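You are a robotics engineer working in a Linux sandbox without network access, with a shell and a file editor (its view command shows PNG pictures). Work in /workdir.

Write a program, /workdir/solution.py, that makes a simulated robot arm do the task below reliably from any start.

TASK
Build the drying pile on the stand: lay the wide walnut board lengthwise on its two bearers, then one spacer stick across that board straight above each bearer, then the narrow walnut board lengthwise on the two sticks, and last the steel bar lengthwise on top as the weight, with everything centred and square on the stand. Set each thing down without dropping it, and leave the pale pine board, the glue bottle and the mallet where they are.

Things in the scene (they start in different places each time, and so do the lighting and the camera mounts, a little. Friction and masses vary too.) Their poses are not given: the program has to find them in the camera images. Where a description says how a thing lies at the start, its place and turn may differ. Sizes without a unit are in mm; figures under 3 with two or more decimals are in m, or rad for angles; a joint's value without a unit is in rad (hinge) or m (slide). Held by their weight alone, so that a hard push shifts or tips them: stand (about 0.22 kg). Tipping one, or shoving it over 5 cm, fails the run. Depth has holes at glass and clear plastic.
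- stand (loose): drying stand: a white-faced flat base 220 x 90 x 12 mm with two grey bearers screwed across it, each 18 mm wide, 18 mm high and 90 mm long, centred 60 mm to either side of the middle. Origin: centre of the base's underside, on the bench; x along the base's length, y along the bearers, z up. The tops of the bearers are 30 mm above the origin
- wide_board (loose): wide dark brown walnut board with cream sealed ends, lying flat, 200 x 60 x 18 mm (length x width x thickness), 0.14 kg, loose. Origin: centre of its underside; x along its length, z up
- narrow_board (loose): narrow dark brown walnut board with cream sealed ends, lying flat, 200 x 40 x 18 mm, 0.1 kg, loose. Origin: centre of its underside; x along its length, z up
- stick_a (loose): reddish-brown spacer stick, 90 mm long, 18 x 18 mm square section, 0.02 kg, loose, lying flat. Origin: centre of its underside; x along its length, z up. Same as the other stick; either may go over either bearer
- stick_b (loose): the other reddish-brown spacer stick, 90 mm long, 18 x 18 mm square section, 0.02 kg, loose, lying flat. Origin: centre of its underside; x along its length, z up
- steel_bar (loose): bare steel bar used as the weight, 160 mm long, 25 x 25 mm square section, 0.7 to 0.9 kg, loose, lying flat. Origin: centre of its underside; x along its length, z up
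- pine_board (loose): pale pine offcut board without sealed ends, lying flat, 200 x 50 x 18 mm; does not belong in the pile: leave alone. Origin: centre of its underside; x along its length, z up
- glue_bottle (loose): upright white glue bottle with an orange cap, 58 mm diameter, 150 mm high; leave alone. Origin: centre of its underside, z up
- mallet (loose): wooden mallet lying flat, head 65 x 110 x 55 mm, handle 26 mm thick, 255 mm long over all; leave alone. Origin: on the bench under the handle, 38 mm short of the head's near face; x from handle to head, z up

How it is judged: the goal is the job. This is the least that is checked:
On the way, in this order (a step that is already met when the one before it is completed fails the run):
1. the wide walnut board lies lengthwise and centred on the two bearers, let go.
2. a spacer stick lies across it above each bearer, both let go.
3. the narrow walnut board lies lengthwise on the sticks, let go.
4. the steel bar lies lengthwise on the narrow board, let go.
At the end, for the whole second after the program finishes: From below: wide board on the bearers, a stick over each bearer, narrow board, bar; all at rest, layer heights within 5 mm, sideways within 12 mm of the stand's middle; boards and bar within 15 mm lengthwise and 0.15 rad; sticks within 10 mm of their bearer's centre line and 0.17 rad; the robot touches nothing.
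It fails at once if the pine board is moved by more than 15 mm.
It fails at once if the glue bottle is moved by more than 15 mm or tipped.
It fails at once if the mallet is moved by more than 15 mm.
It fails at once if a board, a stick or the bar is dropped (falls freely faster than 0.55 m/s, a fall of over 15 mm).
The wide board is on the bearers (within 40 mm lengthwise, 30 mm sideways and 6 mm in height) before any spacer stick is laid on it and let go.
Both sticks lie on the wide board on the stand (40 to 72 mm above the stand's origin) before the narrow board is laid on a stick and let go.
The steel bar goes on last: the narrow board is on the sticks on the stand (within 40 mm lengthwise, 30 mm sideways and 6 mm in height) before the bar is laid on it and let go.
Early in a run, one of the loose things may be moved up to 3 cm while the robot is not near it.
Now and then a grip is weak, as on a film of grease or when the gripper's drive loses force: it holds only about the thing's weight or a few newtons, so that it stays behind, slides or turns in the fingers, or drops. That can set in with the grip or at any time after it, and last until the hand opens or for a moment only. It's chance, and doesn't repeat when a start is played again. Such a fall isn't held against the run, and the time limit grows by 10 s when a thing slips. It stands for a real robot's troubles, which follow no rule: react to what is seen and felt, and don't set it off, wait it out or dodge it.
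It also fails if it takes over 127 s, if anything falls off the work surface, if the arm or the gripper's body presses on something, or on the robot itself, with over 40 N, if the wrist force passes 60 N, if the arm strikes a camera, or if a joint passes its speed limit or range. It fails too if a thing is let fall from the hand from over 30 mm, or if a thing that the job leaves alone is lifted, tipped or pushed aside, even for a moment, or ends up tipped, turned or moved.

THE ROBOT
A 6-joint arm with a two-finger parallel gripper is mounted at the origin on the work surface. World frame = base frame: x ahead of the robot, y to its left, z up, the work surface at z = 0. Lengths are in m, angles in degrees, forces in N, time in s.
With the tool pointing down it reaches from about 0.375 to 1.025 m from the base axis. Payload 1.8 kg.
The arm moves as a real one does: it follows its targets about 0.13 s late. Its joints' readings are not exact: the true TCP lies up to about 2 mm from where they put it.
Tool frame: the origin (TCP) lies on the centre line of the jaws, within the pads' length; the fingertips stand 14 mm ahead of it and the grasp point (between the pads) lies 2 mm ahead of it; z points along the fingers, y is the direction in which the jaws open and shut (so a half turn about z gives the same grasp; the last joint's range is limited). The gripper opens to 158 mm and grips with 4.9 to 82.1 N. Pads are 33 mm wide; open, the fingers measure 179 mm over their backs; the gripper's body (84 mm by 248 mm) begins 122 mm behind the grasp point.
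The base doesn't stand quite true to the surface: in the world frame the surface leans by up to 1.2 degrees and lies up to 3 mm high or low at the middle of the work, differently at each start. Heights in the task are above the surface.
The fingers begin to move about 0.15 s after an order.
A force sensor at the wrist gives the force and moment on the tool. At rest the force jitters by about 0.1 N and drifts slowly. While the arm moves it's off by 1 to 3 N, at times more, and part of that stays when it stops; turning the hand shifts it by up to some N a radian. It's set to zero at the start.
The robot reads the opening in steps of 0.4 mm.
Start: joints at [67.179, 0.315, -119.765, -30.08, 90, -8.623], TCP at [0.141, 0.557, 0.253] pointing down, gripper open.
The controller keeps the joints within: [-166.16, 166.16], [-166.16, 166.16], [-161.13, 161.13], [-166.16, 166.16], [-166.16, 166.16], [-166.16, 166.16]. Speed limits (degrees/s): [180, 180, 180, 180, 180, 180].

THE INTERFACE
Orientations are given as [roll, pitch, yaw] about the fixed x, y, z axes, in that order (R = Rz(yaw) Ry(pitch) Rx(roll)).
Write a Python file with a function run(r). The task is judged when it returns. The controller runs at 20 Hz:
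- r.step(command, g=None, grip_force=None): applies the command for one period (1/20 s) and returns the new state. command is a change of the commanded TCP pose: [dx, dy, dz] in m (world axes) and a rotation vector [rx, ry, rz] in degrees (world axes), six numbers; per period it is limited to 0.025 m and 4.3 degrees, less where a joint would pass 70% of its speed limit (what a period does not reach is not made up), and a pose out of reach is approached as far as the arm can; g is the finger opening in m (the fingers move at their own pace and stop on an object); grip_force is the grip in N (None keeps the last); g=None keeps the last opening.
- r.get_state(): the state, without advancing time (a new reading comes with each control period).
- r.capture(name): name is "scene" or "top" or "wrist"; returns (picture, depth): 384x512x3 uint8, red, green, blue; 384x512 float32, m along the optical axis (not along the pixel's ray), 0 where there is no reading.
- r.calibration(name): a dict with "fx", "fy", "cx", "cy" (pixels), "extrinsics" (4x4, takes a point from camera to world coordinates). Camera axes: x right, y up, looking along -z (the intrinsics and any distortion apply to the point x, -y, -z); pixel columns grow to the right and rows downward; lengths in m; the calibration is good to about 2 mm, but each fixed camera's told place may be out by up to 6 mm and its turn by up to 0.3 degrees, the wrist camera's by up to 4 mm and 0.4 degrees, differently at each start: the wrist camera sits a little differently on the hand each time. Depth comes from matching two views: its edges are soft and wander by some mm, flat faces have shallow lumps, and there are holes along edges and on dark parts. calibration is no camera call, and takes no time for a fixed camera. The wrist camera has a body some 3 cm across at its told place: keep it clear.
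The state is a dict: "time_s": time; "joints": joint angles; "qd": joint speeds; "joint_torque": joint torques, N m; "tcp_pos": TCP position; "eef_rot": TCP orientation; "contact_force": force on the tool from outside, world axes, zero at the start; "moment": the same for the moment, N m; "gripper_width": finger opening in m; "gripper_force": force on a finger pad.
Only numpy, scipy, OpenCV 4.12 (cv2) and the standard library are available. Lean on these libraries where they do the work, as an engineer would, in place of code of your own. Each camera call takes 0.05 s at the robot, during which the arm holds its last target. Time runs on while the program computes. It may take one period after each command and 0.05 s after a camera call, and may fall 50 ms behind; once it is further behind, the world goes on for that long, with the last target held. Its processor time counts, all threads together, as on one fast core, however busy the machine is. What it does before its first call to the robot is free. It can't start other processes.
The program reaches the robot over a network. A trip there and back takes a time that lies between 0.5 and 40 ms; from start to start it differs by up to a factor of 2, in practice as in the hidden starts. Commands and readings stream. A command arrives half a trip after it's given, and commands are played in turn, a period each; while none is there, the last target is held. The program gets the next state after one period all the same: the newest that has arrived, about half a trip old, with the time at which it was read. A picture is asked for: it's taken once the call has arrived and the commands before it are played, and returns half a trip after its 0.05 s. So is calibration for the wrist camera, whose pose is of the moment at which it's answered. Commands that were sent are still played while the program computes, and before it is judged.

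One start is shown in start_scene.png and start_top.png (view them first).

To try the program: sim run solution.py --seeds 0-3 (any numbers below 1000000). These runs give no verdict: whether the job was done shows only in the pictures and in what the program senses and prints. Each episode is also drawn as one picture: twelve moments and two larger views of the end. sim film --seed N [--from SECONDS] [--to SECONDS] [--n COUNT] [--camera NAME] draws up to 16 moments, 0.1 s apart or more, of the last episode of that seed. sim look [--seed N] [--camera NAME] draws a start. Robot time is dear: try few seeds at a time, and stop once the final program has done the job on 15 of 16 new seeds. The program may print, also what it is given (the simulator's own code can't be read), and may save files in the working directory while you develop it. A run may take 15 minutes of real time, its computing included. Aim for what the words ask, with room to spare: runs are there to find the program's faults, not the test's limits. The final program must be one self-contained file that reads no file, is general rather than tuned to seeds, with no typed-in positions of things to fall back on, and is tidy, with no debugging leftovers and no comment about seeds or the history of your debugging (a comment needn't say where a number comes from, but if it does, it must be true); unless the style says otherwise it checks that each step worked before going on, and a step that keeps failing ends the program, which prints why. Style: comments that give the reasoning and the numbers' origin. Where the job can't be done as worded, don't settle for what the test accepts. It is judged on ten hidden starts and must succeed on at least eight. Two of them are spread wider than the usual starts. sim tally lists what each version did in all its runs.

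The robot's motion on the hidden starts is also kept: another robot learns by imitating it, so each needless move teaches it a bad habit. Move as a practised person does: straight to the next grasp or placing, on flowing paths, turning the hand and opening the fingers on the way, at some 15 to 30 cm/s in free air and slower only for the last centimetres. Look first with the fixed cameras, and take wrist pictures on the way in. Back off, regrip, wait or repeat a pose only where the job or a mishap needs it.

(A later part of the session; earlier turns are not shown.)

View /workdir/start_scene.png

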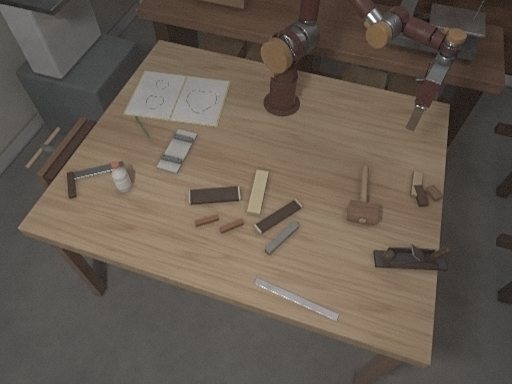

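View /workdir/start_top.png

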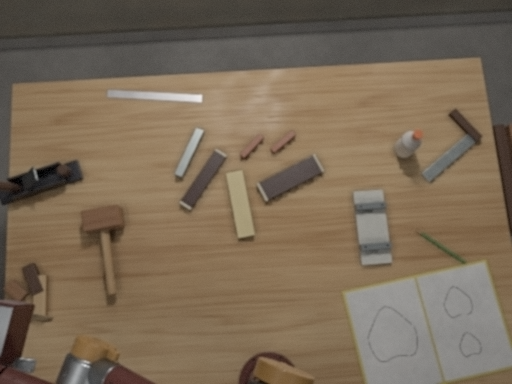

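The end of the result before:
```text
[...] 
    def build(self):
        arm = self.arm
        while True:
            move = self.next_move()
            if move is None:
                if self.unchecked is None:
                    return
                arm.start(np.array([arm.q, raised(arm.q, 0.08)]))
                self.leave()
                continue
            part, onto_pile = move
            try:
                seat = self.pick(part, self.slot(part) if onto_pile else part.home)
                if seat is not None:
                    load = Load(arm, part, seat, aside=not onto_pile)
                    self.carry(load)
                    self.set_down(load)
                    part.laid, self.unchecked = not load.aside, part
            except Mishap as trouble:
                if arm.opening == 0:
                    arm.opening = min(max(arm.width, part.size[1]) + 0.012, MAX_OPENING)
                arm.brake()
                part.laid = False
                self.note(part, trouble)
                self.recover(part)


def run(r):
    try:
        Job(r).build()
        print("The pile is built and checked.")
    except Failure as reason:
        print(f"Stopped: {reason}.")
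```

```bash
cd /workdir && wc -l solution.py && sed -n 1,450p solution.py
```

```bash
cd /workdir && sed -n 450,900p solution.py
```

```bash
cd /workdir && sed -n 900,1300p solution.py
```

```text
1271 solution.py
"""Build the drying pile: wide board, two sticks, narrow board, steel bar.

The fixed cameras say roughly where everything lies. Wrist pictures, taken on the move, then
give each part's pose on the way in, its seat in the fingers before it is set down, and the
state of the pile on the way out. What to do next always follows from where the parts were last
seen, so a slip or a drop is dealt with by the same loop as the ordinary job.

Poses are 4x4 matrices in the bench frame (the base frame, tilted to lie on the surface). A
part's pose is the centre of its top face, x along its length. The hand's pose is the TCP with
z pointing up the fingers, so that a hand above a part has the part's orientation. Paths are
rows of (x, y, z, yaw, pitch, roll). Units are m, rad, s and N.
"""
import itertools
from collections import deque, namedtuple

import cv2
import numpy as np
from scipy.ndimage import gaussian_filter1d
from scipy.spatial import cKDTree
from scipy.spatial.transform import Rotation

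cv2.setNumThreads(1)

# Length, width and height of the things, from the task.
SIZE = {"stand": (0.220, 0.090, 0.012), "wide board": (0.200, 0.060, 0.018),
        "stick": (0.090, 0.018, 0.018), "narrow board": (0.200, 0.040, 0.018),
        "bar": (0.160, 0.025, 0.025)}
BEARER_X, BEARER_WIDTH, BEARER_TOP = 0.060, 0.018, 0.030
BOTTLE_RADIUS, BOTTLE_TOP = 0.029, 0.150
CAP_RADIUS, CAP_HEIGHT = 0.013, 0.025       # judged from the pictures

# Each layer's rank in the pile and the height of its top face above the bench.
LAYER = {"wide board": (0, 0.048), "stick": (1, 0.066), "narrow board": (2, 0.084),
         "bar": (3, 0.109)}

# Several times what the weights need, yet low enough that a part which meets something early
# slides in the fingers instead of loading the wrist.
GRIP_FORCE = {"wide board": 30.0, "stick": 20.0, "narrow board": 30.0, "bar": 55.0}

# The hand, from the task: fingertips 14 mm below the TCP, pads 33 mm wide, fingers
# (179 - 158) / 2 mm thick, body 84 x 248 mm from 120 mm above the TCP.
TIP, PAD_HALF, FINGER, MAX_OPENING = 0.014, 0.0165, 0.0105, 0.158
BODY_HALF, BODY_UP = (0.042, 0.124), 0.120
FINGER_FRONT = 0.014        # where the depth shows the fingers' faces towards the camera (measured)
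TIP_CLEARANCE = 0.0055      # above a part's underside: covers the wrist camera's 4 mm error
SPARE = 0.040               # opening beyond a part on the way in, so that the camera sees round it
MAX_TWIST = np.radians(135)  # yaw relative to the arm; the last joint ends at 166 degrees
MIN_RADIUS = 0.41           # paths bow out to this, clear of the 0.375 m inner reach

# The start, from the task (yaw = first joint - last joint). Commands count from this pose, not
# from the first reading, which sags up to 11 mm below it (measured).
START = (0.141, 0.557, 0.253, np.radians(67.179 + 8.623))
PERIOD = 0.05
SPEED, ACCELERATION = 0.27, 0.9
TURN_ARM = 0.20             # m of path that a radian counts for: 77 of the allowed 86 degrees/s
# Contact is about 11 N/mm stiff (measured) and the arm runs on for 0.13 s after it is felt,
# so this speed presses with some 15 N at most.
CREEP = 0.009
LOW_THINGS = 0.030          # nothing lying flat on the bench is higher
CLEARANCE = 0.020           # kept from everything in transit
MAX_MISHAPS = 5             # with any one part

FLIP = np.diag([1.0, -1.0, -1.0, 1.0])


class Mishap(Exception):
    """A step went wrong in a way that another try can mend."""


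class Failure(Exception):
    """The job cannot go on."""


# ---------------------------------------------------------------------------- geometry

def pose(x=0.0, y=0.0, z=0.0, yaw=0.0, pitch=0.0, roll=0.0):
    T = np.eye(4)
    T[:3, :3] = Rotation.from_euler("ZYX", [yaw, pitch, roll]).as_matrix()
    T[:3, 3] = x, y, z
    return T


def coordinates(T):
    """The inverse of pose()."""
    return np.r_[T[:3, 3], np.arctan2(T[1, 0], T[0, 0]), -np.arcsin(np.clip(T[2, 0], -1, 1)),
                 np.arctan2(T[2, 1], T[2, 2])]


def wrap(angle, period=2 * np.pi):
    return (angle + period / 2) % period - period / 2


def ramp(value, zero, one):
    return np.clip((value - zero) / (one - zero), 0, 1)


def into(T, points):
    """The points in the frame T."""
    return (points - T[:3, 3]) @ T[:3, :3]


def distance(A, B):
    return np.hypot(*(A[:2, 3] - B[:2, 3]))


def over(T, size, points, margin):
    """Which points lie over or under the rectangle at T."""
    local = np.abs(into(T, points))
    return (local[:, 0] < size[0] / 2 + margin) & (local[:, 1] < size[1] / 2 + margin)


def covers(A, kind, B):
    """Whether the pose B falls on a thing of this kind at A."""
    return over(A, SIZE[kind], B[None, :3, 3], 0.012)[0]


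def box_corners(T, x, y, z):
    return np.array(list(itertools.product(x, y, z))) @ T[:3, :3].T + T[:3, 3]


def part_box(T, kind):
    length, width, height = SIZE[kind]
    return box_corners(T, (-length / 2, length / 2), (-width / 2, width / 2), (-height, 0))


def face_points(T, size):
    """Points some 15 mm apart that cover a top face."""
    x, y = np.meshgrid(*(np.linspace(-s / 2, s / 2, int(s / 0.015) + 2) for s in size[:2]))
    return np.c_[x.ravel(), y.ravel()] @ T[:3, :2].T + T[:3, 3]


def fit_plane(points, bands):
    """(a, b, c) of z = ax + by + c, fitted to the points within ever narrower bands of it."""
    A, plane = np.c_[points[:, :2], np.ones(len(points))], np.zeros(3)
    for band in bands:
        near = np.abs(A @ plane - points[:, 2]) < band
        if near.sum() < 20:
            break
        plane = np.linalg.lstsq(A[near], points[near, 2], rcond=None)[0]
    return plane


def plane_pose(plane):
    return pose(z=plane[2], pitch=-np.arctan(plane[0]), roll=np.arctan(plane[1]))


# ---------------------------------------------------------------------------- seeing

class View:
    """A picture with depth, and the camera's pose (x right, y down, z ahead) when it was taken."""

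    def __init__(self, picture, depth, lens, camera):
        self.picture, self.depth, self.camera = picture, depth, camera
        self.K = np.array([[lens["fx"], 0, lens["cx"]], [0, lens["fy"], lens["cy"]], [0, 0, 1]])
        rows, columns = depth.shape
        self.x = ((np.arange(columns) - lens["cx"]) / lens["fx"]).astype(np.float32)[None, :]
        self.y = ((np.arange(rows) - lens["cy"]) / lens["fy"]).astype(np.float32)[:, None]
        self.hand = None
        self._colours = None

    def cloud(self, step):
        """Every step-th pixel as a point; holes are NaN."""
        d = self.depth[::step, ::step]
        d = np.where(d > 0, d, np.nan)
        rays = np.dstack([self.x[:, ::step] * d, self.y[::step] * d, d])
        return rays.reshape(-1, 3) @ self.camera[:3, :3].T + self.camera[:3, 3]

    def heights(self, T):
        """Each pixel's height above the xy plane of T; holes are NaN."""
        a, b, c, d = (np.linalg.inv(T) @ self.camera)[2].astype(np.float32)
        return np.where(self.depth > 0, (a * self.x + c + b * self.y) * self.depth + d,
                        np.float32(np.nan))

    def rectify(self, image, T, cell, shape):
        """The image as it falls on the xy plane of T, on a grid (x, y) centred there."""
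        M = np.linalg.solve(self.camera, T)[:3]
        grid = np.array([[0, cell, -cell * (shape[0] - 1) / 2],
                         [cell, 0, -cell * (shape[1] - 1) / 2], [0, 0, 1]])
        return cv2.warpPerspective(image, self.K @ M[:, [0, 1, 3]] @ grid, shape[::-1],
                                   flags=cv2.INTER_LINEAR | cv2.WARP_INVERSE_MAP)

    def colour(self, kind):
        """How well each pixel's colour suits the kind, 0 to 1.

        Log ratios to the bench round about cancel the light's strength and tint. Each ramp runs
        from near the bench's value to near the value measured on the thing in sample pictures.
        """
        if self._colours is None:
            logs = np.log(cv2.GaussianBlur(self.picture.astype(np.float32), (0, 0), 0.7) + 1)
            few = logs[::4, ::4]
            bench = np.abs(self.heights(np.eye(4))[::4, ::4]) < 0.005
            usual = np.median(few[bench], axis=0)
            weight = bench.astype(np.float32)[..., None]
            local = cv2.GaussianBlur((few - usual) * weight, (0, 0), 5) / (
                cv2.GaussianBlur(weight, (0, 0), 5)[..., None] + 0.02)
            r, g, b = cv2.split(logs - cv2.resize(usual + local, self.depth.shape[::-1]))
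            self._colours = (r + g + b) / 3, r - g, (r + g) / 2 - b
        light, red, yellow = self._colours
        if kind == "stick":
            return ramp(red, 0.03, 0.18) * ramp(light, -0.85, -0.55)
        if kind == "cap":
            return ramp(red, 0.0, 0.2)
        if kind in ("stand", "bar"):
            return ramp(yellow, -0.07, -0.18) * ramp(red, -0.02, -0.07)
        # Walnut is dark, or grey where it glares; either way it is less yellow than a shadow
        # and redder than steel.
        return (ramp(-0.4 * light - 1.5 * yellow, 0.1, 0.35) * ramp(yellow, 0.03, -0.05)
                * ramp(red, -0.14, -0.03))


# A rectangle to look for: an image of the evidence for it, and its place on the thing.
Face = namedtuple("Face", "evidence offset length width")


def box_sums(integral, inset, rows, columns, count):
    """Sums over a rows x columns box at count x count places, from an integral image."""
    def corner(i, j):
        return integral[inset + i:inset + i + count, inset + j:inset + j + count]
    return corner(rows, columns) - corner(0, columns) - corner(rows, 0) + corner(0, 0)


def match_scores(view, faces, T, reach, cell, rim, balanced):
    """Evidence inside the faces less evidence in a rim round them, for shifts of T up to reach.

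    Balanced scores compare the two means, which ranks things of different size. Otherwise every
    pixel has the same say, which places a partly hidden face by the edges that do show.
    """
    n, g = round(reach / cell), round(rim / cell)
    total = 0.0
    for face in faces:
        a, b = round(face.length / cell), round(face.width / cell)
        shape = (a + 2 * (g + n), b + 2 * (g + n))
        integral = cv2.integral(view.rectify(face.evidence, T @ face.offset, cell, shape),
                                sdepth=cv2.CV_32F)
        inner = box_sums(integral, g, a, b, 2 * n + 1)
        ring = box_sums(integral, 0, a + 2 * g, b + 2 * g, 2 * n + 1) - inner
        total = total + inner - ring * (a * b / (2 * g * (a + b + 2 * g)) if balanced else 1)
    return total * cell ** 2 / (faces[0].length * faces[0].width)


def match(view, faces, guess, reach, turns, cell, rim, balanced=False):
    """The best (score, pose) near the guess; of about equally good ones, the nearest."""
    best = -np.inf, guess
    for turn in turns:
        T = guess @ pose(yaw=turn)
        scores = match_scores(view, faces, T, reach, cell, rim, balanced)
        shifts = (np.arange(len(scores)) - len(scores) // 2) * cell
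        scores = scores - 0.2 * np.hypot(shifts[:, None], shifts) - 0.005 * abs(turn)
        i, j = np.unravel_index(scores.argmax(), scores.shape)
        if scores[i, j] > best[0]:
            best = scores[i, j], T @ pose(shifts[i], shifts[j])
    return best


def spread(limit, step):
    return np.radians(np.arange(-limit, limit + step / 2, step))


def height_fit(patches, kind):
    """How well the fixed cameras' heights over a place suit the kind, 0 to 1.

    This tells the parts from flat tools and paper, and from things with handles on top. A stick
    hardly stands out from the depth's lumps, so little is asked of it.
    """
    height = SIZE[kind][2]
    top = BEARER_TOP if kind == "stand" else height
    middle, high = np.mean([np.percentile(patch, (50, 90)) for patch in patches], axis=0)
    stands_out = ramp(middle / height, *((0.05, 0.35) if kind == "stick" else (0.22, 0.68)))
    return stands_out * ramp(high - top, 0.020, 0.004)


def survey(views, kind):
    """(score, pose) wherever the fixed cameras see something like the kind, likeliest first."""
    length, width, height = SIZE[kind]
    if "board" in kind:
        length -= 0.020         # the cream ends are not walnut-coloured
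    faces = [[Face(view.colour(kind), np.eye(4), length, width)] for view in views]
    heights = [np.nan_to_num(view.heights(np.eye(4))) for view in views]

    # A coarse sweep over all that the arm can reach ahead of it.
    peaks, cell = [], 0.006
    for view, face in zip(views, faces):
        for turn in np.radians(np.arange(0, 180, 12)):
            T = pose(0.5, 0, height, turn)
            scores = match_scores(view, face, T, 0.72, cell, 0.012, True)
            for _ in range(4):
                _, score, _, (j, i) = cv2.minMaxLoc(scores)
                cv2.circle(scores, (j, i), 6, -1.0, -1)
                peaks.append((score, T @ pose(*(np.array([i, j]) - len(scores) // 2) * cell)))
    seeds = []
    for _, T in sorted(peaks, key=lambda peak: -peak[0]):
        if 0.35 < np.hypot(*T[:2, 3]) < 1.05 and not any(covers(S, kind, T) for S in seeds):
            seeds.append(T)

    # Both cameras vote, and the better view counts most, since glare seldom spoils both. The
    # top one gives the pose if it can: side faces blur the oblique one's outlines.
    found = []
    for seed in seeds[:6]:
        votes = [match(view, face, seed, 0.024, spread(15, 3), 0.003, 0.009, True)
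                 for view, face in zip(views, faces)]
        (top_score, top_pose), (side_score, side_pose) = votes
        best = top_pose if top_score > 0.6 * side_score else side_pose
        patches = [view.rectify(above, T if score > 0.25 else best, 0.003,
                                (int(length / 0.004), int(width / 0.005)))
                   for view, above, (score, T) in zip(views, heights, votes)]
        score = max(top_score, side_score) + min(top_score, side_score) / 2
        reachable = ramp(np.hypot(*best[:2, 3]), 1.1, 0.85)    # parts hardly lie at arm's length
        found.append((score * height_fit(patches, kind) * reachable, best))
    places = []
    for score, T in sorted(found, key=lambda item: -item[0]):
        if score > 0.2 and not any(covers(S, kind, T) for _, S in places):
            places.append((score, T))
    return places


def assign(kinds, places):
    """A place for each of the kinds, no two on the same thing, with the best total score."""
    best = -np.inf, None
    for choice in itertools.product(*(places[kind][:3] for kind in kinds)):
        total = sum(score for score, _ in choice)
        things = [(kind, T) for kind, (_, T) in zip(kinds, choice)]
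        if total > best[0] and not any(covers(A, kind, B) for (kind, A), (_, B)
                                       in itertools.permutations(things, 2)):
            best = total, things
    if best[1] is None:
        counts = {kind: len(found) for kind, found in places.items()}
        raise Failure(f"the fixed cameras do not show all the parts, only {counts}")
    return best[1]


def tall_things(view):
    """Points on whatever stands above the low things, from the top camera's first picture."""
    points = np.nan_to_num(view.cloud(1)).reshape(*view.depth.shape, 3)
    height = points[..., 2]
    raised = cv2.morphologyEx((height > LOW_THINGS).astype(np.uint8), cv2.MORPH_OPEN,
                              np.ones((3, 3)))
    _, blobs = cv2.connectedComponents(raised)
    robot = np.unique(blobs[height > BOTTLE_TOP + 0.06])
    things = (blobs > 0) & ~np.isin(blobs, robot)

    # The depth cuts the top off thin things, so whatever is high counts as high as the bottle.
    rest = points[::3, ::3][things[::3, ::3]]
    rest[rest[:, 2] > 0.075, 2] = BOTTLE_TOP

    # The hand may have to work close to the bottle, so that gets an exact model. Its cap is
    # found as orange beside tall white.
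    white = cv2.blur(view.colour("stand") * (things & (height > 0.07)), (15, 15))
    _, strength, _, (u, v) = cv2.minMaxLoc(cv2.blur(view.colour("cap"), (5, 5)) * white)
    if strength < 0.02:
        return rest
    window = np.s_[max(v - 7, 0):v + 8, max(u - 7, 0):u + 8]
    weights = view.colour("cap")[window] ** 2
    ray = view.camera[:3, :3] @ [(weights * view.x[:, window[1]]).sum(),
                                 (weights * view.y[window[0]]).sum(), weights.sum()]
    centre = view.camera[:3, 3] + ray * (BOTTLE_TOP - 0.01 - view.camera[2, 3]) / ray[2]
    angles = np.linspace(0, 2 * np.pi, 12, endpoint=False)
    bottle = [np.c_[centre[0] + radius * np.cos(angles), centre[1] + radius * np.sin(angles),
                    np.full(12, top)]
              for radius, top in ((BOTTLE_RADIUS, BOTTLE_TOP - CAP_HEIGHT),
                                  (CAP_RADIUS, BOTTLE_TOP))]
    return np.vstack(bottle + [rest[np.hypot(*(rest - centre)[:, :2].T) > 0.05]])


def face_evidence(view, T, step):
    """+1 on the plane of T, -1 a step below it, 0 where it is hidden or the depth has holes."""
    height = view.heights(T)
    # The soft edge of something higher passes through the plane, so that is left out too.
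    hidden = cv2.dilate((height > 0.006).astype(np.uint8), np.ones((5, 5), np.uint8))
    evidence = np.clip(2 + height * (4 / step), -1, 1)
    evidence[np.isnan(height) | (hidden > 0)] = 0
    return evidence


def model_faces(view, kind, T):
    length, width, height = SIZE[kind]
    faces = [Face(face_evidence(view, T, height), np.eye(4), length, width)]
    if kind == "stand":
        rise = BEARER_TOP - height
        bearers = face_evidence(view, T @ pose(z=rise), rise)
        faces += [Face(bearers, pose(x, 0, rise), BEARER_WIDTH, width)
                  for x in (-BEARER_X, BEARER_X)]
    return faces


def well_seen(view, faces, T, free_sides):
    """Whether the faces really lie at T, and enough of their edges show to fix that pose."""
    cell, g = 0.002, 5
    side = end = 0.0
    for face in faces:
        shape = (int(round(face.length / cell)) + 2 * g, int(round(face.width / cell)) + 2 * g)
        grid = view.rectify(face.evidence, T @ face.offset, cell, shape)
        on, off = grid > 0.5, grid < -0.5
        inside = np.s_[g + 1:-g - 1, g + 1:-g - 1]
        sides, ends = (np.s_[g:-g, :g - 1], np.s_[g:-g, 1 - g:]), (np.s_[:g - 1, g:-g],
                                                                   np.s_[1 - g:, g:-g])
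        if face is faces[0] and (on[inside].mean() < 0.05
                                 or off[inside].sum() > 0.12 * on[inside].sum()
                                 or sum(on[strip].mean() for strip in sides) > 2.6 - free_sides):
            return False
        # An edge counts where the face shows just inside it and the drop just outside.
        side += (on[g:-g, g + 2] & off[g:-g, g - 3]).sum() + (
            on[g:-g, -g - 3] & off[g:-g, 2 - g]).sum()
        end += (on[g + 2, g:-g] & off[g - 3, g:-g]).sum() + (
            on[-g - 3, g:-g] & off[2 - g, g:-g]).sum()
    return side * cell > 0.05 and end * cell > 0.010


def locate(view, kind, guess, reach, turn, free_sides=2):
    """The pose of a thing within reach and turn (degrees) of the guess in a wrist view, or None."""
    faces = model_faces(view, kind, guess)
    T = match(view, faces, guess, reach, spread(turn, 4), 0.003, 0.006)[1]
    if kind != "stand":
        points = into(T, view.cloud(4))
        T = T @ plane_pose(fit_plane(points[over(np.eye(4), SIZE[kind], points, -0.004)],
                                     (0.008, 0.004, 0.002)))
        faces = model_faces(view, kind, T)
    # The rim picks out the right thing, but pulls sideways if half hidden: the fine fit has none.
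    T = match(view, faces, T, 0.008, spread(4, 1), 0.001, 0.0)[1]
    T = match(view, faces, T, 0.002, spread(0.4, 0.4), 0.001, 0.0)[1]
    # A lower or a sloping face of something else would have the part reach into the bench.
    on_bench = part_box(T, kind)[:, 2].min() > -0.0045
    return T if on_bench and well_seen(view, faces, T, free_sides) else None


def share_missing(view, kind, T):
    """Of what shows of the place where a part's top face should be, the share that is empty."""
    length, width, height = SIZE[kind]
    grid = view.rectify(face_evidence(view, T, height), T, 0.002,
                        (int(length / 0.002) - 2, int(width / 0.002) - 2))
    return (grid < -0.5).sum() / max((np.abs(grid) > 0.5).sum(), 50)


def hand_pixels(view, opening, step):
    """Which of every step-th pixel of a wrist view show the hand itself."""
    x, y, z = into(view.hand, view.cloud(step)).T
    hand = (z > 0.10) | ((z > -TIP - 0.005) & (np.abs(x) < 0.03)
                         & (np.abs(np.abs(y) - opening / 2 - 0.010) < 0.022))
    hand = hand.reshape(view.depth[::step, ::step].shape).astype(np.uint8)
    return cv2.dilate(hand, np.ones((3, 3), np.uint8)).ravel() > 0


def solid_points(view, hand, step):
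    """A wrist view's cloud with the hand's pixels, and the soft skirts of all edges, made NaN."""
    points = view.cloud(step)
    steep = cv2.morphologyEx(cv2.medianBlur(view.depth, 3), cv2.MORPH_GRADIENT,
                             np.ones((3, 3), np.uint8)) > 0.004
    points[hand | steep[::step, ::step].ravel()] = np.nan
    return points
```

```text

def surroundings(view, opening, kind, T):
    """In the frame of the part at T: the points that a finger could meet, and the doubtful ones.

    A finger hides the ground that it is about to land on. Whatever runs in behind it is taken to
    go on there for 25 mm, enough for the corner of a board.
    """
    step, size = 3, SIZE[kind]
    hand = hand_pixels(view, opening, step)
    points = into(T, solid_points(view, hand, step))
    here = np.eye(4)
    points = points[over(here, size, points, 0.13) & ~over(here, size, points, 0.006)
                    & (points[:, 2] > TIP_CLEARANCE - size[2])]
    if not len(points):
        return points, points
    eye = into(T, view.camera[:3, 3])
    rays = into(T, view.cloud(step)[hand]) - eye
    hidden = eye - rays * eye[2] / rays[:, 2:]
    hidden = hidden[over(here, size, hidden, 0.045) & ~over(here, size, hidden, 0.006)]
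    gaps, nearest = cKDTree(points[:, :2]).query(hidden[:, :2], distance_upper_bound=0.025)
    found = np.isfinite(gaps)
    return points, np.c_[hidden[found, :2], points[nearest[found], 2]]


def strongest_plane(points):
    """A pose on the plane, not steeper than 35 degrees, that holds most of the points (RANSAC)."""
    a, b, c = points[np.random.default_rng(0).integers(len(points), size=(3, 80))]
    normals = np.cross(b - a, c - a)
    normals /= np.linalg.norm(normals, axis=1, keepdims=True) + 1e-12
    on = np.abs(points @ normals.T - (a * normals).sum(1)) < 0.002
    on &= np.abs(normals[:, 2]) > np.cos(np.radians(35))
    flat = points[on[:, on.sum(0).argmax()]]
    if len(flat) < 20:
        return None
    centre = flat.mean(0)
    return pose(*centre) @ plane_pose(fit_plane(flat - centre, (1.0, 0.002)))


def find_fallen(view, kind, opening, others):
    """The pose, level or not, of a part anywhere in a wrist view, or None."""
    points = solid_points(view, hand_pixels(view, opening, 2), 2)
    likely = (view.colour(kind)[::2, ::2].ravel() > 0.25) & (points[:, 2] > 0.008)
    for T, size in others:
        likely &= ~(over(T, size, points, 0.005) & (into(T, points)[:, 2] < 0.005))
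    mask = likely.reshape(view.depth[::2, ::2].shape).astype(np.uint8)
    _, blobs, stats, _ = cv2.connectedComponentsWithStats(
        cv2.morphologyEx(mask, cv2.MORPH_OPEN, np.ones((3, 3))))
    for blob in 1 + np.argsort(-stats[1:, cv2.CC_STAT_AREA])[:4]:
        own = points[blobs.ravel() == blob][::2]
        T = strongest_plane(own)
        if T is None:
            continue
        # It may lie against a neighbour of its own height, so colour has a say in the outline
        # (widened by the cream ends), and the fit must take in the blob.
        evidence = face_evidence(view, T, SIZE[kind][2])
        shape = cv2.dilate((blobs == blob).astype(np.uint8), np.ones((7, 7), np.uint8))
        evidence[(cv2.resize(shape, evidence.shape[::-1]) == 0) & (evidence > 0)] = -0.3
        face = Face(evidence, np.eye(4), *SIZE[kind][:2])
        T = match(view, [face], T, 0.07, spread(90, 6), 0.003, 0.006)[1]
        T = locate(view, kind, T, 0.003, 4, free_sides=1)
        if T is not None and over(T, SIZE[kind], own, 0.005).mean() > 0.5:
            return T
    return None


def seat_in_hand(view, kind, expected):
    """A held part's pose in the hand's frame, or None.

    The jaws leave it free only to slide and to turn about their axis, so its top face is a line
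    in the hand's xz plane that passes between the pads: a Hough vote finds that line.
    """
    x, y, z = into(view.hand, view.cloud(4)).T
    between = (np.abs(y) < SIZE[kind][1] / 2 - 0.003) & (np.abs(x) < 0.15) & (np.abs(z) < 0.10)
    pitches, edges = spread(60, 2), np.arange(-0.018, 0.030, 0.003)
    votes = np.array([np.histogram(x[between] * np.sin(p) + z[between] * np.cos(p), edges)[0]
                      for p in pitches])
    i, j = np.unravel_index(votes.argmax(), votes.shape)
    guess = pose(pitch=pitches[i]) @ pose(expected[0, 3], 0, edges[j] + 0.0015)
    T = locate(view, kind, view.hand @ guess, 0.039, 0)
    if T is None:
        return guess if votes[i, j] > 40 else None
    x, y, z, _, pitch, _ = coordinates(np.linalg.solve(view.hand, T))
    return pose(x, y, z, pitch=pitch)


def mount_error(view, opening):
    """How far off the wrist camera places things in the hand's x and y, going by the fingers."""
    x, y, z = into(view.hand, view.cloud(1)).T
    finger = np.abs(np.abs(y) - opening / 2) < 0.02
    pads = finger & (np.abs(x) < 0.008) & (z > 0.0) & (z < 0.025)
    fronts = finger & (x > 0.008) & (np.abs(y) > opening / 2 + 0.007) & (z > 0.04) & (z < 0.07)
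    groups = x[fronts], y[pads & (y > 0)], y[pads & (y < 0)]
    if min(map(len, groups)) < 20:
        return np.zeros(2)
    front, left, right = map(np.median, groups)
    return np.clip([front - FINGER_FRONT, (left + right) / 2], -0.005, 0.005)


# ---------------------------------------------------------------------------- planning

def body_box():
    return box_corners(np.eye(4), *((-half, half) for half in BODY_HALF), (BODY_UP, BODY_UP + 0.03))


def hand_boxes(opening):
    """Boxes round the fingertips, the fingers' outward bulge higher up, and the body."""
    def fingers(back, z):
        return box_corners(np.eye(4), (-PAD_HALF, PAD_HALF),
                           (-opening / 2 - back, opening / 2 + back), z)
    return [fingers(FINGER, (-TIP, 0.02)), fingers(0.025, (0.02, BODY_UP)), body_box()]


def safe_heights(path, boxes, obstacles, margin, floor):
    """The TCP height at which the boxes just pass over the obstacles, for each row of the path."""
    dx, dy = obstacles[:, 0] - path[:, :1], obstacles[:, 1] - path[:, 1:2]
    cos, sin = np.cos(path[:, 3:4]), np.sin(path[:, 3:4])
    x, y = cos * dx + sin * dy, cos * dy - sin * dx
    tilts = Rotation.from_euler("YX", path[:, 4:]).as_matrix()
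    safe = np.full(len(path), -np.inf)
    for box in boxes:
        corners = tilts @ box.T
        low, high = corners.min(2) - margin, corners.max(2) + margin
        under = (x > low[:, :1]) & (x < high[:, :1]) & (y > low[:, 1:2]) & (y < high[:, 1:2])
        tops = np.where(under, obstacles[:, 2], floor).max(1, initial=floor)
        safe = np.maximum(safe, tops - corners[:, 2].min(1))
    return safe


def raised(q, height):
    return q + [0, 0, height, 0, 0, 0]


def bezier(u, a, b, c, d):
    return (1 - u) ** 3 * a + 3 * u * (1 - u) * ((1 - u) * b + u * c) + u ** 3 * d


def arch(start, goal, rise, drop, boxes, obstacles):
    """A path straight up by at least rise, over the obstacles in one curve, and down by drop."""
    u = np.linspace(0, 1, 41)
    s = u * u * (3 - 2 * u)
    path = start + s[:, None] * (goal - start)
    outward = path[20, :2] / np.hypot(*path[20, :2])
    inner = min(MIN_RADIUS, np.hypot(*start[:2]) - 0.005, np.hypot(*goal[:2]) - 0.005)
    while np.hypot(*path[:, :2].T).min() < inner:
        path[:, :2] += 0.01 * np.outer(4 * s * (1 - s), outward)
    safe = safe_heights(path, boxes, obstacles, CLEARANCE, LOW_THINGS) + CLEARANCE

    # The height is a cubic Bezier curve, whose ends are raised until all of it is clear.
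    bulge = min(0.05, 0.25 * np.hypot(*(goal - start)[:2]))
    z0, z3 = start[2] + rise, goal[2] + drop
    while True:
        z1 = max(z0, (z0 + z3) / 2 + bulge)
        z2 = max(z3, (z0 + z3) / 2 + bulge)
        path[:, 2] = bezier(u, z0, z1, z2, z3)
        worst = (safe - path[:, 2]).argmax()
        if safe[worst] <= path[worst, 2]:
            return np.vstack([start, path, goal])
        z0, z3 = z0 + 0.004 * (1 - u[worst]), z3 + 0.004 * u[worst]


def swerve(start, velocity, above, goal):
    """A curve that takes up the present motion and joins the straight line from above to goal."""
    handle = max(start[2] - above[2], 0.0) / 3
    lead = start + handle * velocity / max(np.linalg.norm(velocity[:3]), 0.05)
    u = np.linspace(0, 1, 15)[:, None]
    return np.vstack([bezier(u, start, lead, raised(above, handle), above), goal])


def timed(path, speed_now, slow_gap, slow_speed):
    """One row per period along the path, its corners rounded, slow over the last slow_gap."""
    metric = np.array([1, 1, 1, TURN_ARM, TURN_ARM, TURN_ARM])

    def lengths(rows):
        return np.linalg.norm(np.diff(rows, axis=0) * metric, axis=1) + 1e-9

    def resample(rows, at, where):
        return np.column_stack([np.interp(where, at, column) for column in rows.T])

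    along = np.r_[0, np.cumsum(lengths(path))]
    path = resample(path, along, np.linspace(0, along[-1], int(along[-1] / 0.001) + 3))
    pad = 30        # mirrored through the ends, so that the smoothing leaves them in place
    path = gaussian_filter1d(np.pad(path, ((pad, pad), (0, 0)), "reflect", reflect_type="odd"),
                             7, axis=0)[pad:-pad]
    ds = lengths(path)
    along = np.r_[0, np.cumsum(ds)]
    tangents = np.diff(path, axis=0) * metric / ds[:, None]
    curvature = np.r_[0, np.linalg.norm(np.diff(tangents, axis=0), axis=1) / ds[1:], 0]

    # Speed falls in step with the gap that is left, so that an early contact is a gentle one.
    gap = np.maximum(0, along[-1] - along - slow_gap)
    limit = np.minimum(SPEED, slow_speed + np.minimum(4.5 * gap, 0.07 + 1.1 * gap)) ** 2
    limit = np.minimum(limit, 1.5 * ACCELERATION / (curvature + 1e-6))
    limit[0] = min(limit[0], speed_now ** 2)
    gain = 2 * ACCELERATION * along
    limit = np.minimum.accumulate(limit - gain) + gain
    limit = np.minimum.accumulate((limit + gain)[::-1])[::-1] - gain
    speed = np.sqrt(np.maximum(limit, 0))
    times = np.r_[0, np.cumsum(2 * ds / (speed[1:] + speed[:-1]))]
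    return resample(path, times, np.arange(PERIOD, times[-1] + PERIOD, PERIOD))


def twist(T):
    """The hand's yaw relative to the direction in which the arm points."""
    return wrap(np.arctan2(T[1, 0], T[0, 0]) - np.arctan2(T[1, 3], T[0, 3]))


def joint_safe(T):
    """coordinates(T), with the yaw counted so that a plain blend never winds the last joint."""
    q = coordinates(T)
    q[3] = np.arctan2(q[1], q[0]) + twist(T)
    return q


def both_ways(T):
    return T, T @ pose(yaw=np.pi)


def turning_cost(q, hands):
    """How much turning it takes to go from q through these poses; dear near the joint's limit."""
    yaws = [q[3]] + [joint_safe(T)[3] for T in hands]
    return np.abs(np.diff(yaws)).sum() + sum(
        0.2 * abs(twist(T)) + 100 * max(0, abs(twist(T)) - MAX_TWIST) for T in hands)


def choose_grasp(kind, T, tall, seen=np.zeros((0, 3)), doubtful=np.zeros((0, 3))):
    """(the part's seat in the hand, the opening) for taking the part at T.

    The middle, held upright, is best. The grasp moves along the part, or leans, only as far as
    it must for the fingers to miss its surroundings and the body to miss the tall things: at
    bench level the body is 10 mm lower than the bottle's cap.
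    """
    length, width, height = SIZE[kind]
    furthest = min(length / 2 - 0.02, 0.04 if kind == "bar" else 0.08)   # the bar is heavy
    options = sorted(((shift, lean) for shift in np.arange(-0.08, 0.081, 0.01)
                      for lean in spread(20, 10) if abs(shift) < furthest + 1e-6),
                     key=lambda option: abs(option[0]) + 0.25 * abs(option[1]))
    tall = np.vstack([tall, seen[seen[:, 2] > 0.08] @ T[:3, :3].T + T[:3, 3]])

    # What to avoid, room for a finger, margin round the body and a higher hold: from ample to
    # what just does.
    both = np.vstack([seen, doubtful])
    for near, wanted, margin, higher in ((both, 0.014, 0.018, 0.0), (both, 0.009, 0.012, 0.0),
                                         (seen, 0.009, 0.008, 0.0), (seen, 0.005, 0.005, 0.004)):
        x, y, z = near[near[:, 2] > TIP_CLEARANCE + higher - height].T
        # The fingers bulge outwards above the pads, and the points stop 2 mm short of an edge.
        gaps = np.abs(y) - width / 2 - FINGER - 0.015 * ramp(z, 0.015, 0.05) - 0.002
        for shift, lean in options:
            in_way = np.abs(x - shift) < PAD_HALF + 0.005 + 0.03 * abs(lean)
            room = np.partition(np.r_[gaps[in_way], np.ones(3)], 2)[2]   # two strays do not count
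            if room < wanted:
                continue
            lift = TIP_CLEARANCE + higher + TIP * np.cos(lean) + PAD_HALF * abs(np.sin(lean))
            hand = pose(shift, 0, lift - height, pitch=lean)
            q = coordinates(T @ hand)
            if safe_heights(q[None], [body_box()], tall, margin, 0.0)[0] + 0.005 < q[2]:
                # Half the room goes inside each finger and half outside; 12 mm inside is plenty.
                return np.linalg.inv(hand), width + min(room, 0.024)
    raise Failure(f"there is no room for the hand round the {kind}")


# ---------------------------------------------------------------------------- moving

class Arm:
    """Plays paths, one row a period, and takes wrist pictures between them."""

    def __init__(self, r):
        self.r = r
        self.state = r.get_state()
        self.lens = r.calibration("wrist")
        self.mount = np.linalg.solve(self.read(self.state), self.lens["extrinsics"] @ FLIP)
        self.bench = np.eye(4)
        self.target = pose(*START)
        if np.linalg.norm(self.state["tcp_pos"] - self.target[:3, 3]) > 0.02:
            self.target = self.read(self.state)
        self.sent = deque([self.target] * 6, maxlen=6)
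        self.velocity = np.zeros(6)
        self.plan = deque()
        self.opening, self.grip = self.state["gripper_width"], None

    @staticmethod
    def read(state):
        return pose(*state["tcp_pos"], *np.radians(state["eef_rot"])[::-1]) @ FLIP

    @property
    def q(self):
        """Where the hand is told to be."""
        return joint_safe(np.linalg.solve(self.bench, self.target))

    @property
    def hand(self):
        """Where the hand is."""
        return np.linalg.solve(self.bench, self.read(self.state))

    @property
    def width(self):
        return self.state["gripper_width"]

    @property
    def force(self):
        return np.asarray(self.state["contact_force"])

    @staticmethod
    def change(A, B):
        """Shift and rotation vector, in world axes, from A to B."""
        return np.r_[B[:3, 3] - A[:3, 3],
                     Rotation.from_matrix(B[:3, :3] @ A[:3, :3].T).as_rotvec()]

    def trim(self):
        """Make up for motion that the controller dropped, as at the edge of the arm's reach.

        That shows once the hand goes slowly, as a gap to the target of three periods (the arm's
        lag) ago which is more than friction in the joints explains.
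        """
        pace = np.abs(self.change(self.sent[0], self.sent[-1])) / (5 * PERIOD)
        if pace[:3].max() > 0.08 or pace[3:].max() > 0.15:
            return np.zeros(6)
        gap = self.change(self.read(self.state), self.sent[-4])
        friction = np.repeat([0.0025, 0.01], 3)
        return 0.2 * (gap - np.clip(gap, -friction, friction))

    def step(self, q=None):
        before = self.q
        target = self.target if q is None else self.bench @ pose(*q)
        command = self.change(self.target, target) + self.trim()
        self.state = self.r.step(np.r_[command[:3], np.degrees(command[3:])], self.opening,
                                 self.grip)
        self.target = target
        self.velocity = (self.q - before) / PERIOD
        self.sent.append(target)

    def start(self, path, slow_gap=0.0, slow_speed=0.03):
        self.plan = deque(timed(path, np.linalg.norm(self.velocity[:3]), slow_gap, slow_speed))

    def play(self, until=None, watch=None):
        """Follow the plan to its end, or until a condition holds: then True."""
        while self.plan:
            self.step(self.plan.popleft())
            if watch:
                watch()
            if until and until():
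                return True
        return False

    def keep_going(self):
        """One row of the plan, so that the arm does not stand while a picture is worked on."""
        self.play(until=lambda: True)

    def brake(self):
        self.plan.clear()
        velocity = self.velocity
        count = int(np.linalg.norm(velocity[:3]) / (1.5 * ACCELERATION * PERIOD)) + 1
        for share in np.linspace(1, 0, count + 1)[1:]:
            self.step(self.q + share * velocity * PERIOD)

    def halt(self, back_off=0.0):
        """On contact: take back the part of the motion that the arm has yet to make."""
        self.plan.clear()
        q = self.q
        q[2] = self.hand[2, 3]
        self.step(raised(q, back_off))
        self.velocity = np.zeros(6)

    def fixed_view(self, name):
        lens = self.r.calibration(name)
        return View(*self.r.capture(name), lens, lens["extrinsics"] @ FLIP)

    def wrist_view(self):
        """The picture is of the start of the call's 0.05 s, so the pose is interpolated to that."""
        before = self.r.get_state()
        picture, depth = self.r.capture("wrist")
        self.state = after = self.r.get_state()
        self.sent.append(self.target)
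        share = 1 - PERIOD / max(after["time_s"] - before["time_s"], PERIOD)
        hand = self.read(before)
        moved = share * self.change(hand, self.read(after))
        hand[:3, :3] = Rotation.from_rotvec(moved[3:]).as_matrix() @ hand[:3, :3]
        hand[:3, 3] += moved[:3]
        hand = np.linalg.solve(self.bench, hand)
        view = View(picture, depth, self.lens, hand @ self.mount)
        view.hand = hand
        return view


# ---------------------------------------------------------------------------- the job

class Part:
    def __init__(self, kind, T):
        self.kind, self.size = kind, SIZE[kind]
        self.rank, self.top = LAYER[kind]
        self.pose = self.home = T
        self.bearer = 0         # for a stick: -1 or 1, the end of the stand that it belongs at
        self.laid = False
        self.mishaps = 0


class Load:
    """A part in the fingers, and what is felt of it."""

    def __init__(self, arm, part, seat, aside):
        self.arm, self.part = arm, part
        self.seat = self.first_seat = seat
        self.lifted_from = arm.hand[2, 3]
        self.airborne = False
        self.aside = aside          # whether it goes back to its first place, to be taken afresh
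        self.weak = False
        self.weak_since = None      # when a loss of grip began that has not been looked into

    def watch(self):
        arm, part = self.arm, self.part
        if arm.width < part.size[1] - 0.005:
            raise Mishap("slipped out of the fingers")
        was_weak, self.weak = self.weak, arm.state["gripper_force"] < 0.93 * arm.grip
        if self.weak and not was_weak:
            self.weak_since = arm.state["time_s"]
        self.airborne |= arm.hand[2, 3] > self.lifted_from + 0.025
        if self.airborne:
            x, y, _, yaw, _, _ = coordinates(arm.hand @ self.seat)
            part.pose = pose(x, y, part.size[2], yaw)       # about where it would land

    def needs_a_look(self):
        """Whether a loss of grip has had the time to slide or turn the part."""
        return self.weak_since is not None and self.arm.state["time_s"] > self.weak_since + 0.25

    def measure(self, view):
        self.weak_since = None
        seat = seat_in_hand(view, self.part.kind, self.seat)
        if seat is not None:
            self.seat = seat

    def box(self):
        return part_box(self.seat, self.part.kind)

    def swing(self):
        """The angle by which the part has turned about the jaws' axis."""
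        return coordinates(self.seat)[4] - coordinates(self.first_seat)[4]

    def hangs(self):
        """Whether it has turned too far for a leaning hand: the fingertips would land first."""
        return abs(self.swing()) > np.radians(12)

    def final_seat(self):
        """The seat once the part is down: one that hangs swings back about the pads as it lands."""
        if not self.hangs():
            return self.seat
        return pose(z=-TIP / 2, pitch=-self.swing()) @ pose(z=TIP / 2) @ self.seat


class Job:
    def __init__(self, r):
        self.arm = Arm(r)
        self.level = 0.0        # the bench's height in the last wrist picture
```

```text
        self.level = 0.0        # the bench's height in the last wrist picture
        self.unchecked = None   # the part just let go
        self.searched = []      # places where a lost part turned out not to be
        self.stand_views = 0    # wrist pictures that the stand's pose rests on
        self.first_look()

    # ---- looking

    def fixed_views(self):
        """Both fixed views, each levelled on the bench as it sees it, and those two planes."""
        views = [self.arm.fixed_view(name) for name in ("top", "scene")]
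        planes = [fit_plane(np.nan_to_num(view.cloud(4), nan=1.0), (0.035, 0.012, 0.008, 0.008))
                  for view in views]
        for view, plane in zip(views, planes):
            view.camera = np.linalg.solve(plane_pose(plane), view.camera)
        return views, planes

    def first_look(self):
        arm = self.arm
        views, planes = self.fixed_views()
        wrist = arm.wrist_view()
        arm.mount = pose(*-mount_error(wrist, arm.width)) @ arm.mount

        # The three cameras' errors in tilt are independent, so their mean is taken; the height
        # comes from the wrist camera, which is much the nearest.
        own = fit_plane(np.nan_to_num(wrist.cloud(4), nan=1.0), (0.03, 0.008, 0.004, 0.003))
        slope = np.mean(planes + [own], axis=0)[:2]
        arm.bench = plane_pose([*slope, own[2] + (own[:2] - slope) @ wrist.hand[:2, 3]])

        self.tall = tall_things(views[0])
        places = {kind: survey(views, kind) for kind in SIZE}
        taken = assign(["stand", "wide board", "stick", "stick", "narrow board", "bar"], places)
        # Look-alikes are remembered, so that a search for a lost part tries them last.
        self.clutter = [T for kind in SIZE for _, T in places[kind]
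                        if not any(covers(S, other, T) for other, S in taken)]
        self.stand = taken[0][1]
        self.parts = [Part(kind, T) for kind, T in taken[1:]]
        sticks = sorted((part for part in self.parts if part.kind == "stick"),
                        key=lambda part: into(self.stand, part.pose[:3, 3])[0])
        sticks[0].bearer, sticks[1].bearer = -1, 1

    def look(self, near):
        """A wrist view whose heights count from the bench round the place near (x, y, ...)."""
        view = self.arm.wrist_view()
        points = view.cloud(8)
        heights = points[np.hypot(*(points[:, :2] - near[:2]).T) < 0.15, 2]
        heights = heights[np.abs(heights - self.level) < 0.015]
        if len(heights) > 50:
            # The bench is the lowest of the surfaces; the stand's base may fill more of the view.
            self.level = np.median(heights[heights < np.percentile(heights, 15) + 0.005])
        view.camera, view.hand = (pose(z=-self.level) @ T for T in (view.camera, view.hand))
        return view

    def see_stand(self, view):
        """Average this view's pose of the stand with the earlier ones, unless it has moved."""
        T = locate(view, "stand", self.stand, 0.045, 12)
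        if T is None:
            return
        self.stand_views = self.stand_views + 1 if distance(T, self.stand) < 0.008 else 1
        shift = pose(*coordinates(np.linalg.solve(self.stand, T)) / self.stand_views)
        moved = self.stand @ shift @ np.linalg.inv(self.stand)
        self.stand = moved @ self.stand
        for part in self.parts:
            if part.laid:
                part.pose = moved @ part.pose

    def see_part(self, view, part, fallen=False):
        """Bring a part's pose up to date, if the view shows it.

        Shape alone is enough where the part is expected; after a fall its colour must agree too.
        """
        T = None if fallen else locate(view, part.kind, part.pose, 0.045, 20)
        others = [other for other in self.parts if other is not part]
        if T is None or any(np.linalg.norm((T - o.pose)[:3, 3]) < 0.012 for o in others):
            known = [(self.stand @ face.offset, (face.length, face.width))
                     for face in model_faces(view, "stand", self.stand)]
            known += [(other.pose, other.size) for other in others]
            T = find_fallen(view, part.kind, self.arm.width, known)
        if T is None:
            return False
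        x, y, z, yaw, pitch, _ = coordinates(T)
        level = abs(pitch) < 0.04 and T[2, 2] > np.cos(0.15)    # a narrow face's roll is noisy
        part.pose = pose(x, y, z, yaw) if level else T
        return True

    def check_pile(self, view):
        self.see_stand(view)
        self.arm.keep_going()
        self.check_layers(view)

    def check_layers(self, view):
        """Measure again any laid part that the picture shows is no longer in its place."""
        for part in self.parts:
            missing = share_missing(view, part.kind, part.pose) if part.laid else 0.0
            if missing > 0.2:
                seen = self.see_part(view, part)
                part.laid = self.in_place(part, slack=1.4) if seen else missing < 0.6
                if not part.laid:
                    self.note(part, "has been knocked off its place")

    # ---- deciding

    def slot(self, part):
        return self.stand @ pose(part.bearer * BEARER_X, 0, part.top - SIZE["stand"][2],
                                 np.pi / 2 * abs(part.bearer))

    def in_place(self, part, slack=1.0):
        """Within about half of what the task allows; slack keeps noise from undoing a layer."""
        x, y, z, yaw, pitch, _ = coordinates(np.linalg.solve(self.slot(part), part.pose))
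        errors = np.abs([x, y, z, wrap(yaw, np.pi), pitch])
        return bool((errors < slack * np.array([0.007, 0.006, 0.003, 0.07, 0.04])).all())

    def next_move(self):
        """(part, whether it goes on the pile), or None when the pile stands."""
        waiting = [part for part in self.parts if not part.laid]
        if not waiting:
            return None
        part = min(waiting, key=lambda p: (p.rank, -p.mishaps, distance(p.pose, self.stand)))
        # Whatever lies on that part, or on the pile above its layer, has to come off first.
        def in_the_way(other):
            on_part = over(part.pose, part.size, face_points(other.pose, other.size), 0.0).any()
            on_pile = covers(self.stand, "stand", other.pose) and other.pose[2, 3] > BEARER_TOP
            return (on_part and other.pose[2, 3] > part.pose[2, 3] + 0.010 and not other.laid
                    or on_pile and other.rank > part.rank)

        above = [other for other in self.parts if in_the_way(other)]
        return (max(above, key=lambda p: p.pose[2, 3]), False) if above else (part, True)

    def obstacles(self, held=None):
        return np.vstack([self.tall] + [face_points(part.pose, part.size) for part in self.parts
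                                        if part is not held and part.pose[2, 3] > LOW_THINGS])

    def goal(self, T):
        """The path coordinates of a hand pose whose height counts from the bench."""
        return raised(joint_safe(T), self.level)

    def near_goal(self, goal, height):
        """Whether the hand has come in over the goal, down to this height above it."""
        q = self.arm.q
        return q[2] < goal[2] + height and np.hypot(*(q - goal)[:2]) < 0.012

    def note(self, part, trouble):
        print(f"{self.arm.state['time_s']:.1f} s, {part.kind}: {trouble}")
        part.mishaps += 1
        if part.mishaps > MAX_MISHAPS:
            raise Failure(f"the {part.kind} keeps going wrong; last: {trouble}")

    # ---- acting

    def leave(self):
        """Follow the plan up and away from the part just let go, and check it from there."""
        arm, part = self.arm, self.unchecked
        self.unchecked = None
        start = arm.q
        arm.play(until=lambda: arm.q[2] > start[2] + 0.085
                 or np.hypot(*(arm.q - start)[:2]) > 0.025)
        view = self.look(part.pose[:2, 3])
        meant, part.laid = part.laid, False
        self.check_pile(view)
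        if not self.see_part(view, part):
            self.note(part, "not where it was let go")
            arm.brake()
            self.recover(part)
        elif meant:
            part.laid = self.in_place(part)
            if not part.laid:
                self.note(part, "lies off its place")

    def pick(self, part, destination):
        """Take the part; gives its seat in the hand, or None if the pile needs work first."""
        arm, width = self.arm, part.size[1]

        T = min(((A, B) for A in both_ways(part.pose) for B in both_ways(destination)),
                key=lambda pair: turning_cost(arm.q, pair))[0]
        seat, _ = choose_grasp(part.kind, T, self.tall)
        goal = self.goal(T @ np.linalg.inv(seat))
        opening = width + SPARE
        arm.start(arch(arm.q, goal, 0.055 if self.unchecked else 0.0, 0.072,
                       hand_boxes(max(opening, arm.opening)), self.obstacles()))
        if self.unchecked:
            intended = self.next_move()
            self.leave()
            if self.next_move() != intended or not arm.plan:
                arm.brake()
                return None
        arm.opening = opening
        # If a finger hides the part in the first picture, there is height left for a second.
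        for height in (0.080, 0.055):
            arm.play(until=lambda: self.near_goal(goal, height))
            view = self.look(goal)
            if self.see_part(view, part):
                break
        else:
            raise Mishap("not where it was expected")
        if part.pose[2, 3] < LOW_THINGS and not part.mishaps:
            part.home = part.pose
        T = max(both_ways(part.pose), key=lambda S: S[:3, 0] @ T[:3, 0])
        seat, arm.opening = choose_grasp(part.kind, T, self.tall,
                                         *surroundings(view, arm.width, part.kind, T))
        goal = self.goal(T @ np.linalg.inv(seat))
        above = self.goal(T @ np.linalg.inv(seat) @ pose(z=part.size[2] + 0.015))
        arm.start(swerve(arm.q, arm.velocity, above, goal))

        # Starting and stopping alone show as up to 5 N (measured), hence the threshold.
        rest = arm.force[2]
        if arm.play(until=lambda: arm.force[2] - rest > 8):
            arm.halt(back_off=0.002)
            if arm.hand[2, 3] > goal[2] + 0.006:
                raise Mishap("a finger met something on the way down")

        arm.opening, arm.grip = 0.0, GRIP_FORCE[part.kind]
        for _ in range(30):
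            last = arm.width
            arm.step()
            if abs(arm.width - last) < 0.0005 and arm.width < width + 0.004:
                break
        if abs(arm.width - width) > 0.004:
            raise Mishap(f"the fingers closed to {1000 * arm.width:.0f} mm")
        part.laid = False
        return seat

    def set_down_goal(self, load):
        place = load.part.home if load.aside else self.slot(load.part)
        hands = [T @ np.linalg.inv(load.final_seat()) for T in both_ways(place)]
        return self.goal(min(hands, key=lambda T: turning_cost(self.arm.q, [T])))

    def inspect_load(self, load, goal, arrived):
        """Take a picture with the load in hand; gives the reason for a new path, if there is one."""
        part, lowest = load.part, load.box()[:, 2].min()
        view = self.look(goal if arrived else self.arm.q)
        load.measure(view)
        if not self.stand_views or (arrived and (part.rank == 0 or part.mishaps)):
            self.see_stand(view)
        if not load.aside and load.hangs():
            load.aside = True
            return "has swung round in the fingers"
        if not arrived and load.box()[:, 2].min() < lowest - CLEARANCE / 2:
            return "has sunk in the fingers"
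        if arrived and part.mishaps and not load.aside:
            self.check_layers(view)
            load.aside = any(p.rank < part.rank and not p.laid for p in self.parts)
            return "has no pile to go on" if load.aside else None
        return None

    def carry(self, load):
        """Bring the load in over its destination, and measure how it sits in the fingers."""
        arm, part = self.arm, load.part
        # The wide board hides most of the stand from above, so that is first seen from the side.
        stand_gaps = [] if self.stand_views else [0.11, 0.06]
        rise = 0.030
        while True:
            goal = self.set_down_goal(load)
            arm.start(arch(arm.q, goal, rise, 0.035, hand_boxes(part.size[1]) + [load.box()],
                           self.obstacles(part)))
            arrived = trouble = None
            while not (arrived or trouble):
                arm.keep_going()
                load.watch()
                gap = np.hypot(*(arm.q - goal)[:2])
                arrived = not arm.plan or (load.airborne and self.near_goal(goal, 0.048))
                if load.hangs() and gap < 0.02:
                    arm.grip = GRIP_FORCE[part.kind] / 3.5    # holds, but lets it swing level
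                if arrived or load.needs_a_look():
                    trouble = self.inspect_load(load, goal, arrived)
                elif stand_gaps and gap < stand_gaps[0] and load.airborne:
                    self.see_stand(self.look(goal))
                    stand_gaps = [] if self.stand_views else stand_gaps[1:]
            if not trouble:
                return
            self.note(part, trouble)
            arm.brake()
            rise = 0.0

    def set_down(self, load):
        """Lower the load until it bears, and let go."""
        arm = self.arm
        goal = self.set_down_goal(load)
        # The contact comes within about 1 mm of where it is expected (measured), so the creep
        # starts 2 mm above that; it ends 3 mm below, before the fingertips could land.
        path = swerve(arm.q, arm.velocity, raised(goal, 0.015), goal)
        arm.start(np.vstack([path, raised(goal, -0.003)]), 0.005, CREEP)
        forces = deque([arm.force[2]] * 3, maxlen=8)

        def bears():
            # The slower the hand, the quieter the force reading, and the less it takes.
            gap = arm.q[2] - goal[2]
            enough = np.interp(gap, (0.0, 0.004, 0.008), (1.1, 2.5, 8.0))
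            touched = arm.force[2] - np.median(forces) > enough
            forces.append(arm.force[2])
            # In a weak grip the part slides up unfelt, so the expected height has to do.
            return touched or (load.weak and gap < -0.0012)

        arm.play(until=bears, watch=load.watch)
        arm.halt(back_off=0.0005 if load.weak else -0.0003)
        load.part.pose = pose(z=-self.level) @ arm.hand @ load.final_seat()
        self.let_go(load.part.size[1] + 0.016)

    def let_go(self, opening):
        arm = self.arm
        arm.opening = min(opening, MAX_OPENING)
        for _ in range(20):
            arm.step()
            if arm.width > arm.opening - 0.012:
                return
        raise Failure("the fingers do not open")

    def recover(self, part):
        """Find a part again: from above where it should be, and failing that in the fixed views."""
        arm = self.arm
        opening = part.size[1] + SPARE
        boxes = hand_boxes(opening)
        for height, last in ((0.09, False), (0.20, True)):
            goal = arm.q
            goal[4:] = 0
            if last or distance(arm.hand, part.pose) > 0.04:
                goal[:2] = part.pose[:2, 3]
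            # The part may have landed on top of anything there.
            top = max(other.pose[2, 3] + (other is not part) * part.size[2]
                      for other in self.parts if distance(other.pose, part.pose) < 0.15)
            safe = safe_heights(goal[None], boxes, self.obstacles(), CLEARANCE, LOW_THINGS)[0]
            goal[2] = max(goal[2], top + height, safe + CLEARANCE)
            arm.start(arch(arm.q, goal, 0.0, 0.0, boxes, self.obstacles()), slow_speed=0.08)
            arm.play(until=lambda: arm.q[2] > top + 0.04)
            arm.opening = opening
            arm.play()
            arm.step()
            view = self.look(part.pose[:2, 3])
            self.check_pile(view)
            if self.see_part(view, part, fallen=True) or (last and self.see_part(view, part)):
                part.laid = self.in_place(part)
                return
        self.searched.append(part.pose)
        taken = self.searched + [self.stand] + [p.pose for p in self.parts if p is not part]
        places = [T for _, T in survey(self.fixed_views()[0], part.kind)
                  if all(distance(T, S) > 0.03 for S in taken)]
        if not places:
            raise Failure(f"the {part.kind} cannot be made out lying free anywhere")
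        part.pose = min(places, key=lambda T: any(distance(T, S) < 0.03 for S in self.clutter))

    def build(self):
        arm = self.arm
        while True:
            move = self.next_move()
            if move is None:
                if self.unchecked is None:
                    return
                arm.start(np.array([arm.q, raised(arm.q, 0.08)]))
                self.leave()
                continue
            part, onto_pile = move
            try:
                seat = self.pick(part, self.slot(part) if onto_pile else part.home)
                if seat is not None:
                    load = Load(arm, part, seat, aside=not onto_pile)
                    self.carry(load)
                    self.set_down(load)
                    part.laid, self.unchecked = not load.aside, part
            except Mishap as trouble:
                if arm.opening == 0:
                    arm.opening = min(max(arm.width, part.size[1]) + 0.012, MAX_OPENING)
                arm.brake()
                part.laid = False
                self.note(part, trouble)
                self.recover(part)


def run(r):
    try:
        Job(r).build()
        print("The pile is built and checked.")
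    except Failure as reason:
        print(f"Stopped: {reason}.")
```

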